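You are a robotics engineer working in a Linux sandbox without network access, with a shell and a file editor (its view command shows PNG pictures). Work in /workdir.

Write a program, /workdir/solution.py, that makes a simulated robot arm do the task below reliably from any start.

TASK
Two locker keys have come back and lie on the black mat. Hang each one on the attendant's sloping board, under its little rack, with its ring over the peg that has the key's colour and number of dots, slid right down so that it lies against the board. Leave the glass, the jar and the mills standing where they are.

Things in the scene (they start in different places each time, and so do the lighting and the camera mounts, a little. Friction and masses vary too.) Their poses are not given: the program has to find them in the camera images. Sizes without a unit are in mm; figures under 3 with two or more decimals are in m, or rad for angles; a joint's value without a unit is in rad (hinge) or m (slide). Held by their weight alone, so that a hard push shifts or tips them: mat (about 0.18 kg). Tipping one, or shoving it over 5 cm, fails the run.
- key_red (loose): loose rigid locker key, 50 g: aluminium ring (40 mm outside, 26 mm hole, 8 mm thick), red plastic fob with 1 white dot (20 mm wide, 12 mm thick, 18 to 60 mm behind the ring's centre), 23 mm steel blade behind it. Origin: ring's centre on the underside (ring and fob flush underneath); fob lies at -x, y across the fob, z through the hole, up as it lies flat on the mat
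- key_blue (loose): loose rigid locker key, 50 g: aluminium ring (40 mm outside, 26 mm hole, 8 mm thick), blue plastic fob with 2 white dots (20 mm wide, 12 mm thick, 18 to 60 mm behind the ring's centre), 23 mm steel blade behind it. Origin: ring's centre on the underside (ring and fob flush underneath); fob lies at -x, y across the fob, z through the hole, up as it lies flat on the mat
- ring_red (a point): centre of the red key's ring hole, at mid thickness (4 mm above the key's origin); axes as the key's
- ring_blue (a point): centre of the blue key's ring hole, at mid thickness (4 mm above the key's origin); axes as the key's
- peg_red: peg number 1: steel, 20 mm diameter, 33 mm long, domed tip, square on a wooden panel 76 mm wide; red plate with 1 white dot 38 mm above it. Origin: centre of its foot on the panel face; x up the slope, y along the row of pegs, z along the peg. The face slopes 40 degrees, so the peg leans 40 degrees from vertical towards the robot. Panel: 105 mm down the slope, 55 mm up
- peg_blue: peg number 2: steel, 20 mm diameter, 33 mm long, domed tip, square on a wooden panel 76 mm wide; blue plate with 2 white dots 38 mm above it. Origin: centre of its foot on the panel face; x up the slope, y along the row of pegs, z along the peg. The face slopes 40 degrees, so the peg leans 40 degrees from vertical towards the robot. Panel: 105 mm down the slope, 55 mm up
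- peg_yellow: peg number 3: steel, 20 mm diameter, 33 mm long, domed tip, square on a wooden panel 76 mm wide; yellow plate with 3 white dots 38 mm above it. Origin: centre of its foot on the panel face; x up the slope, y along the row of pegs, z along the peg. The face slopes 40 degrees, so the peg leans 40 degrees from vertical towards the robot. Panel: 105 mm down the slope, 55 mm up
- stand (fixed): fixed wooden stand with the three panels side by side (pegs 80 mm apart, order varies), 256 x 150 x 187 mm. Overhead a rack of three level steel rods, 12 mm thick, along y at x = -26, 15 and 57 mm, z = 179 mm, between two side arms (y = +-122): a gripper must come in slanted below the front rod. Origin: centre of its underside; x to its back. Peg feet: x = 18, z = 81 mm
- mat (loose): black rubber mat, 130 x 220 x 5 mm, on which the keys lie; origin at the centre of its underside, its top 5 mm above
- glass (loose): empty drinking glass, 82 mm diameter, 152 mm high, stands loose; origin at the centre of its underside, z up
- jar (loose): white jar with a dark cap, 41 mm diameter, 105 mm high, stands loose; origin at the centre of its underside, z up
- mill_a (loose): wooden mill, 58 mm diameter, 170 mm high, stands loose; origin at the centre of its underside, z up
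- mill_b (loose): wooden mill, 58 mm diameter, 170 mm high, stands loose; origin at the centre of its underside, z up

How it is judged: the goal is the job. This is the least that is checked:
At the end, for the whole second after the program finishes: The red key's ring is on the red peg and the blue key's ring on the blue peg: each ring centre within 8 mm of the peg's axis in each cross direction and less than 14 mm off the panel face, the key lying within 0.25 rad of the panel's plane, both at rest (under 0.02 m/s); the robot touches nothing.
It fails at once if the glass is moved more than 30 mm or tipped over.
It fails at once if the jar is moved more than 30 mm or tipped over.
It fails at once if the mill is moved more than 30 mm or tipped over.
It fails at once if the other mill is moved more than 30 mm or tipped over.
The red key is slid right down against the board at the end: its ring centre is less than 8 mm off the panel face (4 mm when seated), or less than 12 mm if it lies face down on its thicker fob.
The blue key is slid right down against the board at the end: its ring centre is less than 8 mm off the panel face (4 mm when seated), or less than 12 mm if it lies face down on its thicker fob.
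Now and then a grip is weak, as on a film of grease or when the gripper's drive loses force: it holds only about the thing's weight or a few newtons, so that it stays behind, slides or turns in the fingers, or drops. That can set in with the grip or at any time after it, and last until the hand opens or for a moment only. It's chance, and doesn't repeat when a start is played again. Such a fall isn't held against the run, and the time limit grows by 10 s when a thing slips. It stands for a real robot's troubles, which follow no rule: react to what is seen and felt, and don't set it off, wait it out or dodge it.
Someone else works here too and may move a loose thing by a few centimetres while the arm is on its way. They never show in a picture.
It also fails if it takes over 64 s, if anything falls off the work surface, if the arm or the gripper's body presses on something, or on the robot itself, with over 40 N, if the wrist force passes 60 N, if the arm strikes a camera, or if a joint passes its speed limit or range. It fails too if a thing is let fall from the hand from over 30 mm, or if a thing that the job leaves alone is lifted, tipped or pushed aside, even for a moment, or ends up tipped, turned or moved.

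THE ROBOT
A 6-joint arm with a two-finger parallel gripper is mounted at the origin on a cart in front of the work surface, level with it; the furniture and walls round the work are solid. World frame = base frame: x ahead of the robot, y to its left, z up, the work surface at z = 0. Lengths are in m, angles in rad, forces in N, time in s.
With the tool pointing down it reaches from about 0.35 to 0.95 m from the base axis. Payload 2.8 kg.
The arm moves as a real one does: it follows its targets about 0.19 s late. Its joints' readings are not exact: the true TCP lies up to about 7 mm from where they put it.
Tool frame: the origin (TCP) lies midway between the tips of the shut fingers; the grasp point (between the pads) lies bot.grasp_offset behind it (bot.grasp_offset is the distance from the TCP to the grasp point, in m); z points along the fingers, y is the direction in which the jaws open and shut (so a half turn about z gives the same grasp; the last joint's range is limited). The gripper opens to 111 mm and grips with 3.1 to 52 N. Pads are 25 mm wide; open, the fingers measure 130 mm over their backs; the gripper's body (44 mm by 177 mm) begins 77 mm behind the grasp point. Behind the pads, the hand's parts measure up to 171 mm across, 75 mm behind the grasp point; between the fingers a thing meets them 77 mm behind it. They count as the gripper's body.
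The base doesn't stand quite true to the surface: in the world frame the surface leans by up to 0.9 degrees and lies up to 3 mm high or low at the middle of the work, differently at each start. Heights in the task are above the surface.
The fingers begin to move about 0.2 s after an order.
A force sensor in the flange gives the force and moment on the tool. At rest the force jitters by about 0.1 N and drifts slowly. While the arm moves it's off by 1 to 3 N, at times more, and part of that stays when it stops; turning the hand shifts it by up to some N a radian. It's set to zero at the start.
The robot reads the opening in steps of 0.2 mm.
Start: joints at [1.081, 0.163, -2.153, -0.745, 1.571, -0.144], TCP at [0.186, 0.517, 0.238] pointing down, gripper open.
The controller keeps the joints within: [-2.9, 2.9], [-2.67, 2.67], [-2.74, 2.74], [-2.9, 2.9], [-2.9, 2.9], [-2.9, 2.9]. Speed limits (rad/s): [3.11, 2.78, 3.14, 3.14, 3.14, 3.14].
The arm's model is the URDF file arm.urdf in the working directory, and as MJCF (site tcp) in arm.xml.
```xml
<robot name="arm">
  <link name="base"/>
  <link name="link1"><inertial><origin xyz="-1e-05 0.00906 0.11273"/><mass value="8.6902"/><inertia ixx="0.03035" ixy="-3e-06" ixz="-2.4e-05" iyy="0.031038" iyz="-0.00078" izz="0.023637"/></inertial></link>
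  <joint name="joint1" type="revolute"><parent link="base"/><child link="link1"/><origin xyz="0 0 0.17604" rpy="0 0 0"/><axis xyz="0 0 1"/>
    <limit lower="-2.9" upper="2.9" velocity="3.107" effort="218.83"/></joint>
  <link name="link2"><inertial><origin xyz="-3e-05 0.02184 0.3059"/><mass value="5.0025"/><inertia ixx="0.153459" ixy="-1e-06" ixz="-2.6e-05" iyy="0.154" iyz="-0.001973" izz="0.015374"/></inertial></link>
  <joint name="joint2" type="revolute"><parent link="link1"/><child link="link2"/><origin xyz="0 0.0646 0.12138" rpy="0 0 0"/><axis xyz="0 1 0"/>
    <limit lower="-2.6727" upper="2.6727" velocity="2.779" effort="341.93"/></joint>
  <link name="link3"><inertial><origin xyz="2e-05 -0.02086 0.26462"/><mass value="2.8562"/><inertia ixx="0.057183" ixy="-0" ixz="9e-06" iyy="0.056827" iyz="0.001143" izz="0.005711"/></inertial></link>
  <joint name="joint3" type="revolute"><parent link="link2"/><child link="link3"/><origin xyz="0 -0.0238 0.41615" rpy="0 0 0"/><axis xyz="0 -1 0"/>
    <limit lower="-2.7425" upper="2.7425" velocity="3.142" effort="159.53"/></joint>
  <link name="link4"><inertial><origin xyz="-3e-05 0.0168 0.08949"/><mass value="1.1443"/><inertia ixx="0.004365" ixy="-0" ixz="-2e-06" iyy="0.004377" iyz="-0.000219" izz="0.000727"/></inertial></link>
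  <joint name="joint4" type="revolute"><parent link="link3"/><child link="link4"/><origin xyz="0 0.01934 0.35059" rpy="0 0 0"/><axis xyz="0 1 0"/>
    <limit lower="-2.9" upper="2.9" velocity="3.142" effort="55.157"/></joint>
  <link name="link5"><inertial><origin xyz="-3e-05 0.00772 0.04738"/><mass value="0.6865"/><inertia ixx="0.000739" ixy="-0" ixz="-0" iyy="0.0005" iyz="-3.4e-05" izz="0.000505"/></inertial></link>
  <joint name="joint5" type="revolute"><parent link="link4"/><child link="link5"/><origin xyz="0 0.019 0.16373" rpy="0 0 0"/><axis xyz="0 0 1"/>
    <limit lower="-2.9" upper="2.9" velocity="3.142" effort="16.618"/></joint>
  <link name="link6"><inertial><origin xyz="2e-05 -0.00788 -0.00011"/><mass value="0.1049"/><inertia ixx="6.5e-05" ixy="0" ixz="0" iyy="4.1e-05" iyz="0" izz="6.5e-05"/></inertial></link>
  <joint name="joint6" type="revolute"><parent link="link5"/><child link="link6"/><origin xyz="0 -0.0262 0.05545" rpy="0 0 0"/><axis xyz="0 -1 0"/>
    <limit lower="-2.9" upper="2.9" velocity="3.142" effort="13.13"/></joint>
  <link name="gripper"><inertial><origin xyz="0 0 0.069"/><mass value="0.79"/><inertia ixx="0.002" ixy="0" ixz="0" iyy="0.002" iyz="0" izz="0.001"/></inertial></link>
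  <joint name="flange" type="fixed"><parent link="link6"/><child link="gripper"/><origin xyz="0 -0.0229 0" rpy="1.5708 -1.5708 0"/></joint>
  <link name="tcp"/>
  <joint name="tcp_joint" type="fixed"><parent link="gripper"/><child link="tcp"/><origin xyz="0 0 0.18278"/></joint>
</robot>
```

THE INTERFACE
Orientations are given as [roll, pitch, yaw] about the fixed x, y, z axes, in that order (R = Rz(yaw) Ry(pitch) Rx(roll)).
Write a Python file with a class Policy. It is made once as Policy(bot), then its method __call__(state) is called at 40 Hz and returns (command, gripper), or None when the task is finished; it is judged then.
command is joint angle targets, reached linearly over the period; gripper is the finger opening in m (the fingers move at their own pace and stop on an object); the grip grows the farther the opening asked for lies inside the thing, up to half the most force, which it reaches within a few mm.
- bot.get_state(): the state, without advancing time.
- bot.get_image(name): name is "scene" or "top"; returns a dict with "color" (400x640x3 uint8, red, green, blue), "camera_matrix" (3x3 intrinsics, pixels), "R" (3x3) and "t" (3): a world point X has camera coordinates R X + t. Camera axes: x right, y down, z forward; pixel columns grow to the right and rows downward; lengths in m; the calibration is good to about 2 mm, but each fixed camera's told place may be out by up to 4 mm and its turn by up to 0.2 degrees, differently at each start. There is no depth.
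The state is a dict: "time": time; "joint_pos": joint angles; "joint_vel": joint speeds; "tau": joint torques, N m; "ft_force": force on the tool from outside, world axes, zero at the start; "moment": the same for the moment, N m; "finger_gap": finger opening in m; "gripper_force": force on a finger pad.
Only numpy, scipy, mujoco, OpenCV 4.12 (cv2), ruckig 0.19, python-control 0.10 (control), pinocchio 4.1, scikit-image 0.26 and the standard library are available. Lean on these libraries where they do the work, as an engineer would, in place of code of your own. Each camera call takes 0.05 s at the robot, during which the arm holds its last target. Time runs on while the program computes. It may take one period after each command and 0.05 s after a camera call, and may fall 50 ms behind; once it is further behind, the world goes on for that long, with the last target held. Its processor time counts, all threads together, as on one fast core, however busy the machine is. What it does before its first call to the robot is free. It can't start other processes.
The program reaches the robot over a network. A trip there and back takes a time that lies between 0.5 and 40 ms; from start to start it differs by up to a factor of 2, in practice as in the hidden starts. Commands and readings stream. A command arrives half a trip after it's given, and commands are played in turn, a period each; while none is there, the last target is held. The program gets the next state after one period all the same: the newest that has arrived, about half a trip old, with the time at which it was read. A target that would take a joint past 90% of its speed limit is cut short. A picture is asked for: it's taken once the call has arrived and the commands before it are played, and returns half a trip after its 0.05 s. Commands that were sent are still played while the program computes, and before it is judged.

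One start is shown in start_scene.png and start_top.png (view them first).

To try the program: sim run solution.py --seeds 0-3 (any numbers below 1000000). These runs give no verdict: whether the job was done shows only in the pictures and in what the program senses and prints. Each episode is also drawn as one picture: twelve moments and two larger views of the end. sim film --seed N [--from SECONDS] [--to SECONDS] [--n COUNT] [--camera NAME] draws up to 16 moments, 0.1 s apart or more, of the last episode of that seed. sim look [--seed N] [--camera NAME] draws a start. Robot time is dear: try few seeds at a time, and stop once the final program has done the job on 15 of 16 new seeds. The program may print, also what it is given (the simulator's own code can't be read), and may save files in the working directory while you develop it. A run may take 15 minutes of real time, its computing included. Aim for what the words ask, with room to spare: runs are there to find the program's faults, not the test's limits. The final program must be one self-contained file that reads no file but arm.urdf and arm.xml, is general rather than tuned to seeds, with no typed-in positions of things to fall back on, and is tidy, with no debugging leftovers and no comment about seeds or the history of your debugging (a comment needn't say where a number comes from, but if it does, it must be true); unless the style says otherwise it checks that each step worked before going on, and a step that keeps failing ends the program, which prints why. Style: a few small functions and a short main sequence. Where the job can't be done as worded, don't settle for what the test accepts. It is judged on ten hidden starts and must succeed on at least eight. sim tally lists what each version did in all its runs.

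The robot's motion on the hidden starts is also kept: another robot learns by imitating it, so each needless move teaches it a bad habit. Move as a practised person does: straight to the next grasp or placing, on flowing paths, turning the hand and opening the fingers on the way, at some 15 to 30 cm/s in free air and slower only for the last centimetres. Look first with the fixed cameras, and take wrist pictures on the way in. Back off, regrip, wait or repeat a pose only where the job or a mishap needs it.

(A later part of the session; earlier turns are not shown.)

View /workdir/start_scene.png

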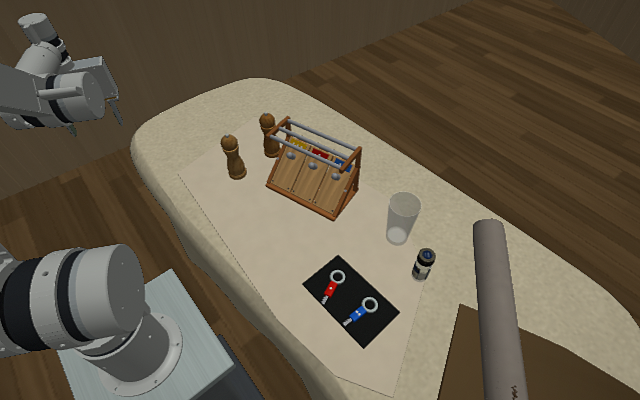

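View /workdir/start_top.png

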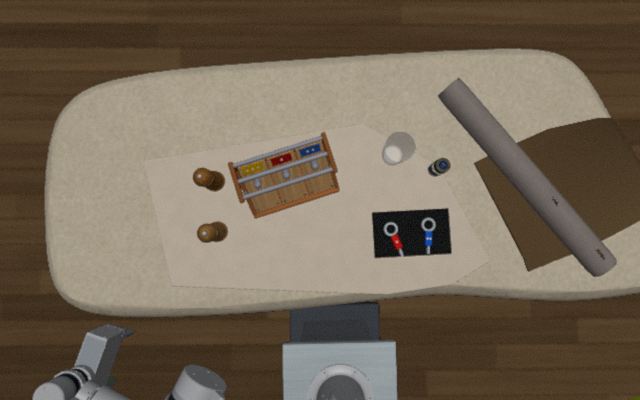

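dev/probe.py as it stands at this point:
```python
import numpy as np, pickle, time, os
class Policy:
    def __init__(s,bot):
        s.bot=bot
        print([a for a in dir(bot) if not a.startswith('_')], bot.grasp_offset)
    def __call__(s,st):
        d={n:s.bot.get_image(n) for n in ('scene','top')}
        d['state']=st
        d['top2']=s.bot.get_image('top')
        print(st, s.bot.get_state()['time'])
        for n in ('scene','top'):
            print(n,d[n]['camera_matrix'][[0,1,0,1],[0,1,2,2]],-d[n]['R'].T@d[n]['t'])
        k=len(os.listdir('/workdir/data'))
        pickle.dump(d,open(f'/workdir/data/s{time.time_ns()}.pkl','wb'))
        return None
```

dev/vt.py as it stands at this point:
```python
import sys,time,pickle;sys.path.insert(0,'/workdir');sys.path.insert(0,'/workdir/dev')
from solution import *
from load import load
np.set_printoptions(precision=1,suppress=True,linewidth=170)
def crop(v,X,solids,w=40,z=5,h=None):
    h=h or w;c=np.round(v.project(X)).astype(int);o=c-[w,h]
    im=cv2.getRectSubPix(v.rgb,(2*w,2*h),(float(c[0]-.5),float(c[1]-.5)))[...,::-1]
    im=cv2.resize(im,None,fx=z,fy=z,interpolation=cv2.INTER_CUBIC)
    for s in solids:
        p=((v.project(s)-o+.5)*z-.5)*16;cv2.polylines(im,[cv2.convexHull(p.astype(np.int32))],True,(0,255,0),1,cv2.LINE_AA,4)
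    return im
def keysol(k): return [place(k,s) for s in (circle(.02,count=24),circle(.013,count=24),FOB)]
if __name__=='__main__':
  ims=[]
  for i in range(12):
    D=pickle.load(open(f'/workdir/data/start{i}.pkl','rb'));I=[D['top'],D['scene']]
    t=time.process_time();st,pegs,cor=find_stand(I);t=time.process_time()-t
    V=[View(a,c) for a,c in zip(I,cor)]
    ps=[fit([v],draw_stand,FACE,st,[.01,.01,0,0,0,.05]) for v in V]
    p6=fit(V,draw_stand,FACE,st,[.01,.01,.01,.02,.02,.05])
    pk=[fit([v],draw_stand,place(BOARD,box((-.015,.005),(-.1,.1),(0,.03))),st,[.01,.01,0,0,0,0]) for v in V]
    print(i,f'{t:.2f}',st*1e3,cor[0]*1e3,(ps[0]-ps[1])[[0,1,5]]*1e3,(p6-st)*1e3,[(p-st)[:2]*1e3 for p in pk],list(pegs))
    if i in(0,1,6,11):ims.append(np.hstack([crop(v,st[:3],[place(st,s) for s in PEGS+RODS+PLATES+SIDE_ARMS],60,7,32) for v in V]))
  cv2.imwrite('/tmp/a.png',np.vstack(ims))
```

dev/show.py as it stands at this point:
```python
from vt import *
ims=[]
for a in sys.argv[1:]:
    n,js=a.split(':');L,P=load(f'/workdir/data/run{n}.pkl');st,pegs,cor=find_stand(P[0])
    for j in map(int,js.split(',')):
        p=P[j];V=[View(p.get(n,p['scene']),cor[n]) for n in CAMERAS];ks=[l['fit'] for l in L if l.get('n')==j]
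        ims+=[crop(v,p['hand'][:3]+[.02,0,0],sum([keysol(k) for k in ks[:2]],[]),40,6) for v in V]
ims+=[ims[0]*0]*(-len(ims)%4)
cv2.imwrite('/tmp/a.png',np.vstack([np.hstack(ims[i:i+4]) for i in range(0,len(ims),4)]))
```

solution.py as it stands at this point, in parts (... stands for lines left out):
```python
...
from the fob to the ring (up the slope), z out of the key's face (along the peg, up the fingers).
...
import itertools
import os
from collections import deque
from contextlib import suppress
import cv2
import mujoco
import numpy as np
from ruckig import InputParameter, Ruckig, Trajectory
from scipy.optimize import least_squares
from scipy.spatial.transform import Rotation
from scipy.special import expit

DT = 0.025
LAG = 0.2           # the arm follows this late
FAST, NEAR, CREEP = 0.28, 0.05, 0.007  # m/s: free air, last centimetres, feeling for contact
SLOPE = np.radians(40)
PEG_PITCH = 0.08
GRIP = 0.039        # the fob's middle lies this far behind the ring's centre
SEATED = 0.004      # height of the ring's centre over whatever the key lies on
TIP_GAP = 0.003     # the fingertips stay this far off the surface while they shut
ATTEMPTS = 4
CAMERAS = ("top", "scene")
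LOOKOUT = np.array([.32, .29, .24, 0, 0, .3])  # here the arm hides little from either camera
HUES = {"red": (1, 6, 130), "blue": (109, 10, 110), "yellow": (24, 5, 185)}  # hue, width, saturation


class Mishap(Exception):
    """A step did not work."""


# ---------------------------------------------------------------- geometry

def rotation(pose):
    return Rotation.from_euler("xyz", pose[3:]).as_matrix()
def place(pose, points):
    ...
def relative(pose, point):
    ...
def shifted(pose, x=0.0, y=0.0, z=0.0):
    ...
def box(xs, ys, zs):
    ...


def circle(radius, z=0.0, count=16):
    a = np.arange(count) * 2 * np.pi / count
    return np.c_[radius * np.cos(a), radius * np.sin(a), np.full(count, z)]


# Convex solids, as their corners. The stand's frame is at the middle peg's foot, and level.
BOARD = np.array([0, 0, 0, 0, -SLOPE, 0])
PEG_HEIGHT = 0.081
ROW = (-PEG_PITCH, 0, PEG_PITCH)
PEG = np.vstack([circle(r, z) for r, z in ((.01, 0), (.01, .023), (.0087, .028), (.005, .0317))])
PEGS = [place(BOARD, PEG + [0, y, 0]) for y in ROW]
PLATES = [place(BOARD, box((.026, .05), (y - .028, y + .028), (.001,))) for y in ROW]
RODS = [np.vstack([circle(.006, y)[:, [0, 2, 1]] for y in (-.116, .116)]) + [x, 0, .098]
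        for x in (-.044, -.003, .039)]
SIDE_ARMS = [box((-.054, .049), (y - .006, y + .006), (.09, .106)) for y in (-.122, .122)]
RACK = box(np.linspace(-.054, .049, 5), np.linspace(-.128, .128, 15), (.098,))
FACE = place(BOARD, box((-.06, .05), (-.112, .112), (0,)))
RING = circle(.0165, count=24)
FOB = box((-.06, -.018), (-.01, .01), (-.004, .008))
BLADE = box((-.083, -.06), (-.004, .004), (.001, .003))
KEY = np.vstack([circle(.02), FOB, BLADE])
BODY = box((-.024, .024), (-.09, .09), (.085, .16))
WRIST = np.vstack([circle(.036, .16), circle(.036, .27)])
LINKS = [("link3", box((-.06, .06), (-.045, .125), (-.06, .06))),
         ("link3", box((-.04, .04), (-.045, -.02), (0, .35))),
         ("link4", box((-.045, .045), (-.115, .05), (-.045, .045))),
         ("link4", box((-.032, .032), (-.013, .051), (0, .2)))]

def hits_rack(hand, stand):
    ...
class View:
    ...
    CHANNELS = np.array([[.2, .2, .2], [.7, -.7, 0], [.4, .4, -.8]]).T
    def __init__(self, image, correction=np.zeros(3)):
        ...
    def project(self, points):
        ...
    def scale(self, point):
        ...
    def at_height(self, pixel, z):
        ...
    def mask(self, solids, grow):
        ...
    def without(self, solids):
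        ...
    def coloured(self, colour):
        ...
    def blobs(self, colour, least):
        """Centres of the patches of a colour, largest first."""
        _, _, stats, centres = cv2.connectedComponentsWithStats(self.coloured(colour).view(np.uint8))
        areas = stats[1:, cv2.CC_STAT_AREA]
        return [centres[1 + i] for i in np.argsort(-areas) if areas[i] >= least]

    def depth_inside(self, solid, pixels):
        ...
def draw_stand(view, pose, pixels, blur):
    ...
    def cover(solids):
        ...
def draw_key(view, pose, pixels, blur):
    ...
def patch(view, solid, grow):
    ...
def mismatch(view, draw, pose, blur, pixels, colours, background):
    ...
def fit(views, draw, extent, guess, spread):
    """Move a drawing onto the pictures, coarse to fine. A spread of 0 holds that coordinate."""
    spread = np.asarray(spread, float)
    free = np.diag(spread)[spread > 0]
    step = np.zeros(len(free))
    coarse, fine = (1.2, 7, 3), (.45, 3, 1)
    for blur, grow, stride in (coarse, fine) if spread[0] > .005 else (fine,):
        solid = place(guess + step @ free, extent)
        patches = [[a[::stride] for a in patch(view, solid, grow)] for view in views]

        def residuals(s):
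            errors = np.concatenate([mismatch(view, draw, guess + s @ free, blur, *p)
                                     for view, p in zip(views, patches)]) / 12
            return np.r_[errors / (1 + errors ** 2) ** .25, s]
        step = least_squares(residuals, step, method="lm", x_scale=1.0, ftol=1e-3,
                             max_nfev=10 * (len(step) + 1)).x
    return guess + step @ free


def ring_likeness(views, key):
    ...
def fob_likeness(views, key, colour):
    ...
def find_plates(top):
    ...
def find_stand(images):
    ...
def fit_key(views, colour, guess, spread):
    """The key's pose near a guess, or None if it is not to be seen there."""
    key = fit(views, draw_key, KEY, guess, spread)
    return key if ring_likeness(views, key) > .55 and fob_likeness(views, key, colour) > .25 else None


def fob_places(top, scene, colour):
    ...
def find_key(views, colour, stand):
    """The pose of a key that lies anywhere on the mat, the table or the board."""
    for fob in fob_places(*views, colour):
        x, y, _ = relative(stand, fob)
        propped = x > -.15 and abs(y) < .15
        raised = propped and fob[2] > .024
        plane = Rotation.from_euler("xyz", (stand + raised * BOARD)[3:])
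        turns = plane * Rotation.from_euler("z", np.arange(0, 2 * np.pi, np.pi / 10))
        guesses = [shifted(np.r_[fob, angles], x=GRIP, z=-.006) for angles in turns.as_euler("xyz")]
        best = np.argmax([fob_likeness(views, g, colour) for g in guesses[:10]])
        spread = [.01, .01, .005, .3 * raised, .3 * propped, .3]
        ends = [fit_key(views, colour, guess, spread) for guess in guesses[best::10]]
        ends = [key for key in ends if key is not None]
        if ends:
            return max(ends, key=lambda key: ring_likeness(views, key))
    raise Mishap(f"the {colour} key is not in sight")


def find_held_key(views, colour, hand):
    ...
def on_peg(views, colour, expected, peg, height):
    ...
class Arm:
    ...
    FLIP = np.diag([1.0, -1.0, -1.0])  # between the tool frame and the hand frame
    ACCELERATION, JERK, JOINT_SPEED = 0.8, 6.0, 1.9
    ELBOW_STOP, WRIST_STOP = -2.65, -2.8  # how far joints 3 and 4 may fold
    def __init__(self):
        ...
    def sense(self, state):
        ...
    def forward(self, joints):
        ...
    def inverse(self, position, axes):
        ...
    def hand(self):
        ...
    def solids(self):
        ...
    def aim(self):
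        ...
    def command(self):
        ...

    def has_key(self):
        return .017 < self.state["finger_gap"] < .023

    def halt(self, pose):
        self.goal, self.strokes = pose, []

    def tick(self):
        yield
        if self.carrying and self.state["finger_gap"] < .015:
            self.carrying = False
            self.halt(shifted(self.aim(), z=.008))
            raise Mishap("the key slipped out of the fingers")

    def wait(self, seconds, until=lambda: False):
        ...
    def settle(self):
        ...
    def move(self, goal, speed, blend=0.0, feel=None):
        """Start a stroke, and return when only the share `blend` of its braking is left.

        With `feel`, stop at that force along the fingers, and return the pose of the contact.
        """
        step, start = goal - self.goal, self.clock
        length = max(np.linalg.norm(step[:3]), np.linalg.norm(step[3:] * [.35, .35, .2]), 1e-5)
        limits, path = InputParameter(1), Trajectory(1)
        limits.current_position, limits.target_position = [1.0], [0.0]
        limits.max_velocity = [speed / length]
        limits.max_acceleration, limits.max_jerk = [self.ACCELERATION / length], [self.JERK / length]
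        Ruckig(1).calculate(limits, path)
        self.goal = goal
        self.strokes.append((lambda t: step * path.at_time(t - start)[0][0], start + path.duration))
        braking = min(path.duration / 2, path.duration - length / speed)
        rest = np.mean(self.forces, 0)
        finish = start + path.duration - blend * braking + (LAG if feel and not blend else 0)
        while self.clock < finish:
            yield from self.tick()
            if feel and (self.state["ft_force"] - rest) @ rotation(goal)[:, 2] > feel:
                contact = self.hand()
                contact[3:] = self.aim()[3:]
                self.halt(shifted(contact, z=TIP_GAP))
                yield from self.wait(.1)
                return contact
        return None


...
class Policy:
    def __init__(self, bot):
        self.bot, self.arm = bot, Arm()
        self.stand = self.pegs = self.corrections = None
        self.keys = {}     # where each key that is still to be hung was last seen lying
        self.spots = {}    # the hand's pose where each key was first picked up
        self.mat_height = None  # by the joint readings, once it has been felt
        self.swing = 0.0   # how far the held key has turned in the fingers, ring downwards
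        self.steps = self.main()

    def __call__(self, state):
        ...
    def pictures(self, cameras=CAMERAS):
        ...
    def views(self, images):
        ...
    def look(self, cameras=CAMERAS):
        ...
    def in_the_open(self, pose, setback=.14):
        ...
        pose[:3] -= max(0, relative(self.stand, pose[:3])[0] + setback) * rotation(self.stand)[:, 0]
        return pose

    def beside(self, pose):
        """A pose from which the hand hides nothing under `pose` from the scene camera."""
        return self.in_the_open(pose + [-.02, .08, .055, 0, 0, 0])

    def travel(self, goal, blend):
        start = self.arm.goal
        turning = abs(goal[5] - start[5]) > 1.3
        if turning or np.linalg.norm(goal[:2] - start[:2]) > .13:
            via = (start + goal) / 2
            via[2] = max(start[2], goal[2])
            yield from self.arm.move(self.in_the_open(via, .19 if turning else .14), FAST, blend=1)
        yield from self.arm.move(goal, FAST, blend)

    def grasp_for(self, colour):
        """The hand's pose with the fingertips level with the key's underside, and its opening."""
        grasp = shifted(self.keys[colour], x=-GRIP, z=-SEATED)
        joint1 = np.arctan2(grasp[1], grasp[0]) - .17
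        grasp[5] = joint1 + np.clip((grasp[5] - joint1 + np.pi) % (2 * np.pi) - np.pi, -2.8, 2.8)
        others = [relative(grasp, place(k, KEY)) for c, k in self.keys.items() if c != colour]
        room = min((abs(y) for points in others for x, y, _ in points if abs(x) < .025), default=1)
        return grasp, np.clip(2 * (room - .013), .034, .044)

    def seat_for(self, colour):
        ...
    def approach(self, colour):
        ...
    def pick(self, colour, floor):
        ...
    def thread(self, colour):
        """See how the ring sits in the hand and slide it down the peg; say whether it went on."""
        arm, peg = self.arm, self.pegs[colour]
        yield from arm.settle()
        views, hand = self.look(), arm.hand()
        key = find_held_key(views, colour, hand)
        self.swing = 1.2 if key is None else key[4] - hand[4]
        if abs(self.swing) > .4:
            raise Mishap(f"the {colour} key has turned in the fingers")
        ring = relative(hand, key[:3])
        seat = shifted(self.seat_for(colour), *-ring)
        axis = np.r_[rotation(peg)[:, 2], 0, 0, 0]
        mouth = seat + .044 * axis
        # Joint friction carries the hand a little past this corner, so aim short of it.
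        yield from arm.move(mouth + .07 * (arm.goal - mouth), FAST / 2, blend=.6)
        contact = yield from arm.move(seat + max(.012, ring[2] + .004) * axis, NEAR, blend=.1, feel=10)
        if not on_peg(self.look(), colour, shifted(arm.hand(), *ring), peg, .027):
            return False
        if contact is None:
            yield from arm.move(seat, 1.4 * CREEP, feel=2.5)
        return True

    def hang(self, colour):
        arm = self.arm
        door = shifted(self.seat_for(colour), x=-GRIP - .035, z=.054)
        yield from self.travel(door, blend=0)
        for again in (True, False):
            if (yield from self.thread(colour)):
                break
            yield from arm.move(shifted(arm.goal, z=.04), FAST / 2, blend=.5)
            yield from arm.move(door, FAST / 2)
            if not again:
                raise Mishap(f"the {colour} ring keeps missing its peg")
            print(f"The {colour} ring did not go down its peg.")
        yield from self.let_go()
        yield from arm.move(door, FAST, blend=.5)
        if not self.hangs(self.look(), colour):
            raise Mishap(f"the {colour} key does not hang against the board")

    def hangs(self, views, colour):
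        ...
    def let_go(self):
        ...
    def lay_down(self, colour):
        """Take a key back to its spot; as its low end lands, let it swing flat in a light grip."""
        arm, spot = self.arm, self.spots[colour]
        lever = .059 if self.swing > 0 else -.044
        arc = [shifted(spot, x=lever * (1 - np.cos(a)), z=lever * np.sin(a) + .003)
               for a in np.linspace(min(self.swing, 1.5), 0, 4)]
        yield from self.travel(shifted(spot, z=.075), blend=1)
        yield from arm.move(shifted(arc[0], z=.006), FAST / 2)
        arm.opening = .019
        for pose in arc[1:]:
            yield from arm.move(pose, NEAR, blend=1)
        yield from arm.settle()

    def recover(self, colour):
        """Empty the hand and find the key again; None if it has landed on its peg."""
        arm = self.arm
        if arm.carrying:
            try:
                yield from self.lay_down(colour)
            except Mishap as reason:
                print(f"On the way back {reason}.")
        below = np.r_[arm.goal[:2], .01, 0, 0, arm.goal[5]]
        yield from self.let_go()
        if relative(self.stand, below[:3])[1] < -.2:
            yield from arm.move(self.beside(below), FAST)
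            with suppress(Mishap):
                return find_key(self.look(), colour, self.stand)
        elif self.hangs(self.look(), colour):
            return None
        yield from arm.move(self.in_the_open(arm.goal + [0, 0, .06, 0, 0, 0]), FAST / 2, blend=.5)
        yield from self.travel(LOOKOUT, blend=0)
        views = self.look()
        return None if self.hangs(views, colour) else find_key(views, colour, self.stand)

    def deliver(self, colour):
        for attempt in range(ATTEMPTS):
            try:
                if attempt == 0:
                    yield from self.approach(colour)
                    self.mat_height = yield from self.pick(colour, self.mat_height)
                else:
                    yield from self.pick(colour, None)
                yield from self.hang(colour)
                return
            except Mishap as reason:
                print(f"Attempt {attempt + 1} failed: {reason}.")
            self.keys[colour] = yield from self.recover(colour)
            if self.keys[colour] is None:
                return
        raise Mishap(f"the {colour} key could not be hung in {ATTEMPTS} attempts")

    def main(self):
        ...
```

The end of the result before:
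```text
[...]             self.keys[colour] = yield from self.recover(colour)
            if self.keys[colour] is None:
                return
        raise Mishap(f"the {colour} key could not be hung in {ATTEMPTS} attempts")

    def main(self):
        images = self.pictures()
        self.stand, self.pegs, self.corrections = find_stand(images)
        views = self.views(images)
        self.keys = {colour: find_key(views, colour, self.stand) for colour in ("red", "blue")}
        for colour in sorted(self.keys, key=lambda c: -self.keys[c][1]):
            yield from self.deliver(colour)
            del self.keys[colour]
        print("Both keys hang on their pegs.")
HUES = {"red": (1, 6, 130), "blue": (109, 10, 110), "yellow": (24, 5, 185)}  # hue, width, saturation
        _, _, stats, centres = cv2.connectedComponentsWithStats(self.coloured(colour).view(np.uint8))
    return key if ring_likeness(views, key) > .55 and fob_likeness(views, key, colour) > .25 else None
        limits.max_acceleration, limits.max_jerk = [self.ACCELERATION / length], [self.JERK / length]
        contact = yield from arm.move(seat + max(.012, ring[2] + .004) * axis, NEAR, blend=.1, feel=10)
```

```bash
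cd /workdir; python - <<'E'
s=open('/workdir/solution.py').read()
def rep(a,b):
    global s
    assert a in s,a
    s=s.replace(a,b)
a=s.index("DT = 0.025");b=s.index("class Mishap")
s=s[:a]+'''DT = 0.025
LAG = 0.2        # the arm follows its targets this late
FAST = 0.28      # m/s in free air
NEAR = 0.05      # m/s over the last centimetres
CREEP = 0.007    # m/s when feeling for a hard surface
GRIP = 0.039     # the fob's middle lies this far behind the ring's centre
SEATED = 0.004   # height of the ring's centre over whatever the key lies on
TIP_GAP = 0.003  # the fingertips stay this far off the surface while they shut
ATTEMPTS = 4
CAMERAS = ("top", "scene")
LOOKOUT = np.array([.32, .29, .24, 0, 0, .3])  # a hand pose that leaves the cameras a free view
# Hue, its tolerance, and the least saturation.
HUES = {"red": (1, 6, 130), "blue": (109, 10, 110), "yellow": (24, 5, 185)}


'''+s[b:]
rep('''# Convex solids, as their corners. The stand's frame is at the middle peg's foot, and level.
BOARD = np.array([0, 0, 0, 0, -SLOPE, 0])
PEG_HEIGHT = 0.081
''','''# Shapes are convex solids, given by their corners.
# The stand, in a level frame at the middle peg's foot:
BOARD = np.array([0, 0, 0, 0, -np.radians(40), 0])
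PEG_HEIGHT, PEG_PITCH = 0.081, 0.08
''')
rep("RING = circle","# A key, about its ring's centre (RING is the ring's centre line):\nRING = circle")
rep("BODY = box","# The hand, about the fingertips, and the arm's links in their own frames:\nBODY = box")
rep('''        _, _, stats, centres = cv2.connectedComponentsWithStats(self.coloured(colour).view(np.uint8))''','''        mask = self.coloured(colour).view(np.uint8)
        _, _, stats, centres = cv2.connectedComponentsWithStats(mask)''')
rep('''    return key if ring_likeness(views, key) > .55 and fob_likeness(views, key, colour) > .25 else None''','''    seen = ring_likeness(views, key) > .55 and fob_likeness(views, key, colour) > .25
    return key if seen else None''')
rep('''        limits.max_acceleration, limits.max_jerk = [self.ACCELERATION / length], [self.JERK / length]''','''        limits.max_acceleration = [self.ACCELERATION / length]
        limits.max_jerk = [self.JERK / length]''')
rep('''        contact = yield from arm.move(seat + max(.012, ring[2] + .004) * axis, NEAR, blend=.1, feel=10)''','''        # Pause to look high enough to clear a key that has dropped onto the board.
        threaded = seat + max(.012, ring[2] + .004) * axis
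        contact = yield from arm.move(threaded, NEAR, blend=.1, feel=10)''')
rep("    coarse, fine = (1.2, 7, 3), (.45, 3, 1)\n","    coarse, fine = (1.2, 7, 3), (.45, 3, 1)  # a guess known to be close needs only the fine pass\n")
rep('''        best = np.argmax([fob_likeness(views, g, colour) for g in guesses[:10]])
''','''        # The fob gives the key's line; the ring tells which of its two ends is the front.
        best = np.argmax([fob_likeness(views, g, colour) for g in guesses[:10]])
''')
rep("        rest = np.mean(self.forces, 0)\n","        bias = np.mean(self.forces, 0)\n")
rep('(self.state["ft_force"] - rest)','(self.state["ft_force"] - bias)')
rep("    def tick(self):\n",'    def tick(self):\n        """Let one period pass, watching the grip."""\n')
rep("    def travel(self, goal, blend):\n",'    def travel(self, goal, blend):\n        """Move through free air; long or much turning moves bow out round the stand."""\n')
rep("    def hang(self, colour):\n",'    def hang(self, colour):\n        """Carry the key in under the rack, thread it, let go and check that it hangs."""\n')
rep("    def deliver(self, colour):\n",'    def deliver(self, colour):\n        """Take one key from the mat to its peg, starting over after a mishap."""\n')
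rep("        joint1 = np.arctan2(grasp[1], grasp[0]) - .17\n","        joint1 = np.arctan2(grasp[1], grasp[0]) - .17  # joint 6 turns the hand from this heading\n")
rep("        arm.opening = .019\n","        arm.opening = .019  # just inside the fob's width\n")
rep('''        self.keys = {}     # where each key that is still to be hung was last seen lying
        self.spots = {}    # the hand's pose where each key was first picked up
        self.mat_height = None  # by the joint readings, once it has been felt
        self.swing = 0.0   # how far''','''        self.keys = {}          # where each key that is still to be hung was last seen lying
        self.spots = {}         # the hand's pose where each key was first picked up
        self.mat_height = None  # by the joint readings, once it has been felt
        self.swing = 0.0        # how far''')
rep("        if relative(self.stand, below[:3])[1] < -.2:\n","        if relative(self.stand, below[:3])[1] < -.2:  # well to the right of the stand\n")
open('/workdir/solution.py','w').write(s)
E
awk 'length>100' solution.py; sim run solution.py --seeds 100-105
```

```text
seed 100: ran (1.45 s)
  peaks (forces smoothed over 0.04 s; joint_speed as a share of its limit): {'wrist_N': 0.02, 'joint_speed': 0.0}
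  printed:
    Stopped: the row of coloured plates is not in sight.
seed 101: ran (25.38 s, 0.62 s of it while the program computed)
  peaks (forces smoothed over 0.04 s; joint_speed as a share of its limit): {'wrist_N': 15.31, 'joint_speed': 0.46}
  printed:
    Both keys hang on their pegs.
seed 102: ran (25.11 s, 0.61 s of it while the program computed)
  peaks (forces smoothed over 0.04 s; joint_speed as a share of its limit): {'wrist_N': 21.94, 'joint_speed': 0.58}
  printed:
    Both keys hang on their pegs.
seed 103: ran (25.49 s, 0.66 s of it while the program computed)
  peaks (forces smoothed over 0.04 s; joint_speed as a share of its limit): {'wrist_N': 23.57, 'joint_speed': 0.51}
  printed:
    Both keys hang on their pegs.
seed 104: ran (25.59 s, 0.57 s of it while the program computed)
  peaks (forces smoothed over 0.04 s; joint_speed as a share of its limit): {'wrist_N': 21.83, 'joint_speed': 0.5}
  printed:
    Both keys hang on their pegs.
seed 105: ran (23.76 s, 0.4 s of it while the program computed)
  peaks (forces smoothed over 0.04 s; joint_speed as a share of its limit): {'wrist_N': 19.16, 'joint_speed': 0.48}
  printed:
    Both keys hang on their pegs.
seed 101 drawn, picture: /workdir/pics/film_39_101.png
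seed 102 drawn, picture: /workdir/pics/film_39_102.png
seed 103 drawn, picture: /workdir/pics/film_39_103.png
seed 104 drawn, picture: /workdir/pics/film_39_104.png
seed 105 drawn, picture: /workdir/pics/film_39_105.png
6 run
```

```bash
cd /workdir; cat > dev/probe.py <<'E'
import pickle,time
class Policy:
    def __init__(s,bot): s.bot=bot
    def __call__(s,st):
        d={n:s.bot.get_image(n) for n in ('top','scene')};d['state']=st
        pickle.dump(d,open(f'/workdir/data/p{time.time_ns()}.pkl','wb'))
E
sim run dev/probe.py --seeds 100 >/dev/null; sim run dev/probe.py --seeds 200-229 | tail -1; cd dev; cat > va.py <<'E'
from vt import *
import glob
ims=[]
for f in sorted(glob.glob('/workdir/data/p*.pkl'))+sorted(glob.glob('/workdir/data/start*.pkl')):
    D=pickle.load(open(f,'rb'));v=View(D['top']);o=[]
    for c in HUES:
        st=cv2.connectedComponentsWithStats(v.coloured(c).view('u1'))[2][1:,4];o.append(sorted(map(int,st[st>12]))[::-1][:5])
    try:
        p=Policy(None);p.arm.sense(D['state']);p.stand,p.pegs,p.corrections=find_stand(D);V=p.views({c:D[c] for c in CAMERAS});K={c:find_key(V,c,p.stand) for c in('red','blue')}
        print(f[-12:],*o,p.stand[[0,1,5]]*1e3,p.corrections['top'][:2]*1e3,*[f'{k[[0,1,2,5]]*1e3} {ring_likeness(V,k):.2f} {fob_likeness(V,k,c):.2f}' for c,k in K.items()])
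    except Mishap as e:
        print(f[-12:],*o,'FAIL',e);ims.append(np.hstack([cv2.resize(D['top']['color'][110:240,220:410,::-1],None,fx=5,fy=5,interpolation=2),cv2.resize(np.dstack([v.coloured(c) for c in('blue','yellow','red')]).astype('u1')[110:240,220:410]*255,None,fx=5,fy=5,interpolation=0)]))
if ims:cv2.imwrite('/tmp/a.png',np.vstack(ims[:3]))
E
python va.py | sed 's/  */ /g'
```

View /tmp/a.png

```text
30 run
02704226.pkl [130, 102] [101, 26, 20] [104] FAIL the row of coloured plates is not in sight
98641702.pkl [127, 112] [123, 103, 35] [145] [621.3 96.5 208.2] [-3.4 -1.4] [ 497.9 -150.7 15.7 -745.4] 0.94 0.74 [ 485.9 -266. 16. -241.6] 0.94 0.67
31929320.pkl [125, 114] [119, 104, 35] [142] [667.6 106. 162.1] [ 2.3 -1.4] [ 465.2 -193.6 6.2 -183. ] 0.92 0.72 [ 484. -291. 5. 93.9] 0.94 0.69
53179019.pkl [134, 114] [125, 115, 43] [152] [654.9 91.5 4.6] [ 4.1 -2.8] [ 472.2 -272.7 9.5 -268.7] 0.93 0.74 [ 460.8 -154.9 9.5 -635.7] 0.94 0.73
07753823.pkl [130, 115] [124, 114, 39] [149] [643.7 113. -22.3] [2.4 3.3] [ 491.2 -172.7 5.8 -3.6] 0.88 0.80 [ 481.2 -285. 4.7 113.6] 0.94 0.75
52658778.pkl [123, 114] [118, 109, 27] [142] [637.9 120.2 -2.5] [-0.9 0.9] [ 485.1 -288. 8.4 -116.5] 0.91 0.74 [ 479.7 -173.9 9. -37.8] 0.92 0.73
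16831614.pkl [133, 109] [119, 104, 25] [143] [661.3 79.4 -12.9] [1.5 1.5] [ 480.4 -167.2 6.2 284.2] 0.90 0.75 [ 488.9 -278.7 5.1 -243.3] 0.93 0.70
48532996.pkl [126, 112] [117, 105, 41] [146] [617. 100.4 157.4] [ 3.6 -0.3] [ 473.9 -178.8 12. -135. ] 0.89 0.73 [ 475.7 -295.2 11.5 -725.4] 0.94 0.70
06001743.pkl [134, 106] [98, 96] [118] [654.9 90.8 43.1] [-0.4 -1.8] [ 498.3 -305.6 8.6 348.2] 0.90 0.75 [ 479.9 -198.8 8.7 21.7] 0.96 0.67
73350900.pkl [124, 112] [110, 107, 36] [141] [627.1 90.1 187. ] [-0.7 -0.1] [ 517.5 -154.6 10.4 -524.1] 0.90 0.73 [ 518.2 -266.4 10. 577.2] 0.90 0.70
28092331.pkl [135, 113] [121, 114, 38] [146] [647.8 116.9 180.3] [-1.6 6.5] [ 500.1 -249.3 12.3 -307. ] 0.92 0.72 [ 481.2 -151.6 11.3 645.2] 0.90 0.75
56308780.pkl [124, 106] [113, 107, 36] [141] [668. 117.1 141.7] [3.5 1.3] [ 496.3 -200.2 5.8 421.1] 0.92 0.74 [ 483.9 -308.3 3.9 89.6] 0.93 0.69
69643637.pkl [134, 109] [107, 98] [118] [617.7 104.8 -95.5] [0.6 3.1] [ 474.8 -210.7 10.5 299.8] 0.88 0.73 [ 472.8 -309.8 10.5 364.5] 0.92 0.73
00572140.pkl [135, 111] [106, 100] [114] [641.2 118.5 74.8] [ 1.6 -2.9] [ 473.4 -257.1 10.2 615.3] 0.91 0.76 [ 492.2 -156.1 10.2 -152.9] 0.93 0.66
18868567.pkl [131, 115] [108, 100] [117] [601.7 95.2 305.2] [1.3 0.4] [ 474.6 -278.5 8. 369.7] 0.92 0.75 [ 490.1 -156.9 8.6 -290.6] 0.94 0.69
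49728209.pkl [121, 99] [39, 37, 25, 24, 19] [113] FAIL the row of coloured plates is not in sight
50526683.pkl [138, 114] [114, 105, 37] [151] [665.6 70.4 281.8] [ 3. -1.1] [ 463. -262.2 13.5 -174.7] 0.91 0.73 [ 455.9 -152.4 13.8 123.3] 0.92 0.72
06858187.pkl [127, 116] [110, 109, 33] [145] [664.7 125.2 172.9] [ 1.5 -1.1] [ 480.7 -289.1 9.2 -165.7] 0.89 0.75 [ 486.3 -178.4 9.6 272.1] 0.90 0.74
93873538.pkl [137, 116] [117, 115, 38] [139] [666.1 113.2 190.3] [0.8 0.8] [ 510.1 -196.6 14.3 -467.8] 0.92 0.74 [ 492.6 -304.5 15.1 17.4] 0.93 0.71
52433855.pkl [124, 107] [102] [84] FAIL the row of coloured plates is not in sight
05858911.pkl [128, 83] [119, 103] [145] [659.9 128.8 198.4] [-1. 0.2] [ 508. -304.6 12.3 -608.8] 0.93 0.65 [ 494.2 -196.8 12. -503.6] 0.92 0.68
72887432.pkl [128, 99] [41, 38] [119] FAIL the row of coloured plates is not in sight
27910535.pkl [135, 105] [97, 94] [127] [626. 121. 290.7] [2.6 0.8] [ 509.2 -169.9 11.3 349.4] 0.92 0.70 [ 514.7 -281.4 10.4 -258.1] 0.93 0.67
39230669.pkl [127, 106] [104, 45, 41] [122] [632.1 86. 200.4] [ 4.5 -2. ] [ 475. -295.1 11.2 769.6] 0.93 0.75 [ 477. -184.9 10.8 -256.6] 0.94 0.63
54392836.pkl [127, 111] [118, 105, 32] [143] [660.9 94.1 37.4] [ 1. -4.1] [ 486.5 -181.9 8.9 -332. ] 0.91 0.77 [ 511.8 -287.2 9.9 280. ] 0.91 0.69
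76359544.pkl [123, 106] [103, 94] [131] [635.4 81. -49.1] [-0.1 1.2] [ 516.3 -173. 11. -106.5] 0.91 0.71 [ 524.1 -291.3 9.7 313.2] 0.91 0.70
53118583.pkl [123, 111] [123, 107, 28] [146] [641.2 95.1 3. ] [ 0.6 -2.6] [ 493.6 -142. 14.5 279. ] 0.92 0.74 [ 503.2 -258.3 16.7 -527.1] 0.95 0.68
49884455.pkl [133, 104] [106, 105] [115] [651.7 122.7 270.5] [-0.1 3.4] [ 530.6 -197.3 8.8 548.1] 0.90 0.74 [ 509.6 -299.6 7.5 -569.6] 0.94 0.70
07401372.pkl [131, 110] [94, 92] [128] [629.5 96.7 60.8] [ 1.7 -0.8] [ 480.9 -172.1 11.4 -675.5] 0.92 0.74 [ 479.5 -278.9 10.3 -672.8] 0.93 0.65
08699577.pkl [134, 110] [104, 47, 45] [124] [644.7 96.3 23.8] [-0.8 0.5] [ 498.8 -273.8 9.5 393. ] 0.91 0.74 [ 488.4 -161.6 10.2 178.3] 0.94 0.65
68233590.pkl [133, 104] [105, 102] [143] [663.1 134.6 33. ] [ 2. -1.2] [ 476. -189.5 7.8 -416.1] 0.93 0.68 [ 474.3 -295.9 6.9 234.8] 0.94 0.66
a/start0.pkl [137, 115] [114, 107, 32] [145] [645.9 80.9 -99.4] [-0.3 1.3] [ 488.3 -290.3 4.7 61.7] 0.89 0.74 [ 492.1 -184.6 6.4 162.1] 0.94 0.65
a/start1.pkl [122, 115] [116, 106, 41] [155] [634.1 144.3 325. ] [ 1.8 -2.4] [ 479.7 -180.1 11.9 267.2] 0.90 0.75 [ 476.1 -301.2 11.5 617.1] 0.91 0.72
/start10.pkl [127, 106] [116, 95, 34] [142] [669.1 78.6 -36.6] [1.9 1.5] [ 474.7 -254.7 6.5 -180.3] 0.92 0.71 [ 467.3 -138.7 8.2 319.2] 0.91 0.64
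/start11.pkl [129, 111] [120, 110, 34] [140] [600.3 97.1 -90.1] [-0.4 -0.9] [ 506.9 -174.7 12.5 65.7] 0.91 0.71 [ 493. -278.5 13.3 -581.7] 0.92 0.69
a/start2.pkl [122, 112] [106, 101, 37] [136] [616.9 84. -61.9] [-2.5 1. ] [ 504.2 -173.6 8.8 -286.7] 0.93 0.72 [ 510.9 -290.3 8.2 -583.6] 0.94 0.66
a/start3.pkl [128, 110] [108, 103, 39] [128] [600.8 78.7 160.4] [-0.6 0.7] [ 516.1 -172.8 11. 445.9] 0.92 0.74 [ 495.7 -278.1 11.3 -760. ] 0.95 0.67
a/start4.pkl [147, 119] [122, 109, 30] [144] [663.4 102.3 -64.7] [ 0.5 -0.8] [ 520.1 -187.9 9.8 28.3] 0.88 0.74 [ 513.7 -301.3 9.9 -176.4] 0.90 0.70
a/start5.pkl [126, 112] [120, 110, 38] [142] [654.3 124.5 24.2] [-0.5 0.3] [ 502.1 -277.9 3.4 260. ] 0.88 0.77 [ 485.7 -157.5 5.9 528.1] 0.91 0.75
a/start6.pkl [121, 110] [100, 77] [121] [640. 92.2 70.2] [2.9 3.9] [ 470.1 -156.4 8.3 390.2] 0.92 0.76 [ 484.1 -268.1 6.8 -484.7] 0.95 0.67
a/start7.pkl [137, 114] [120, 114, 34] [151] [641.2 131.4 -1.3] [2.1 1.1] [ 505.2 -155. 5.5 -41.8] 0.93 0.79 [ 495.3 -250.9 3.9 -49.3] 0.94 0.73
a/start8.pkl [134, 114] [108, 106, 39] [153] [622.3 141. 254.2] [ 1.5 -0.4] [ 484.3 -172.7 13.4 -601.1] 0.93 0.72 [ 494.3 -282.1 13.1 242.4] 0.95 0.67
a/start9.pkl [134, 115] [119, 108, 32] [144] [660.9 89.9 251.4] [-3.2 1. ] [ 511.9 -293.6 13.8 486.8] 0.92 0.77 [ 513.6 -178.9 12.9 546.9] 0.91 0.75
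```

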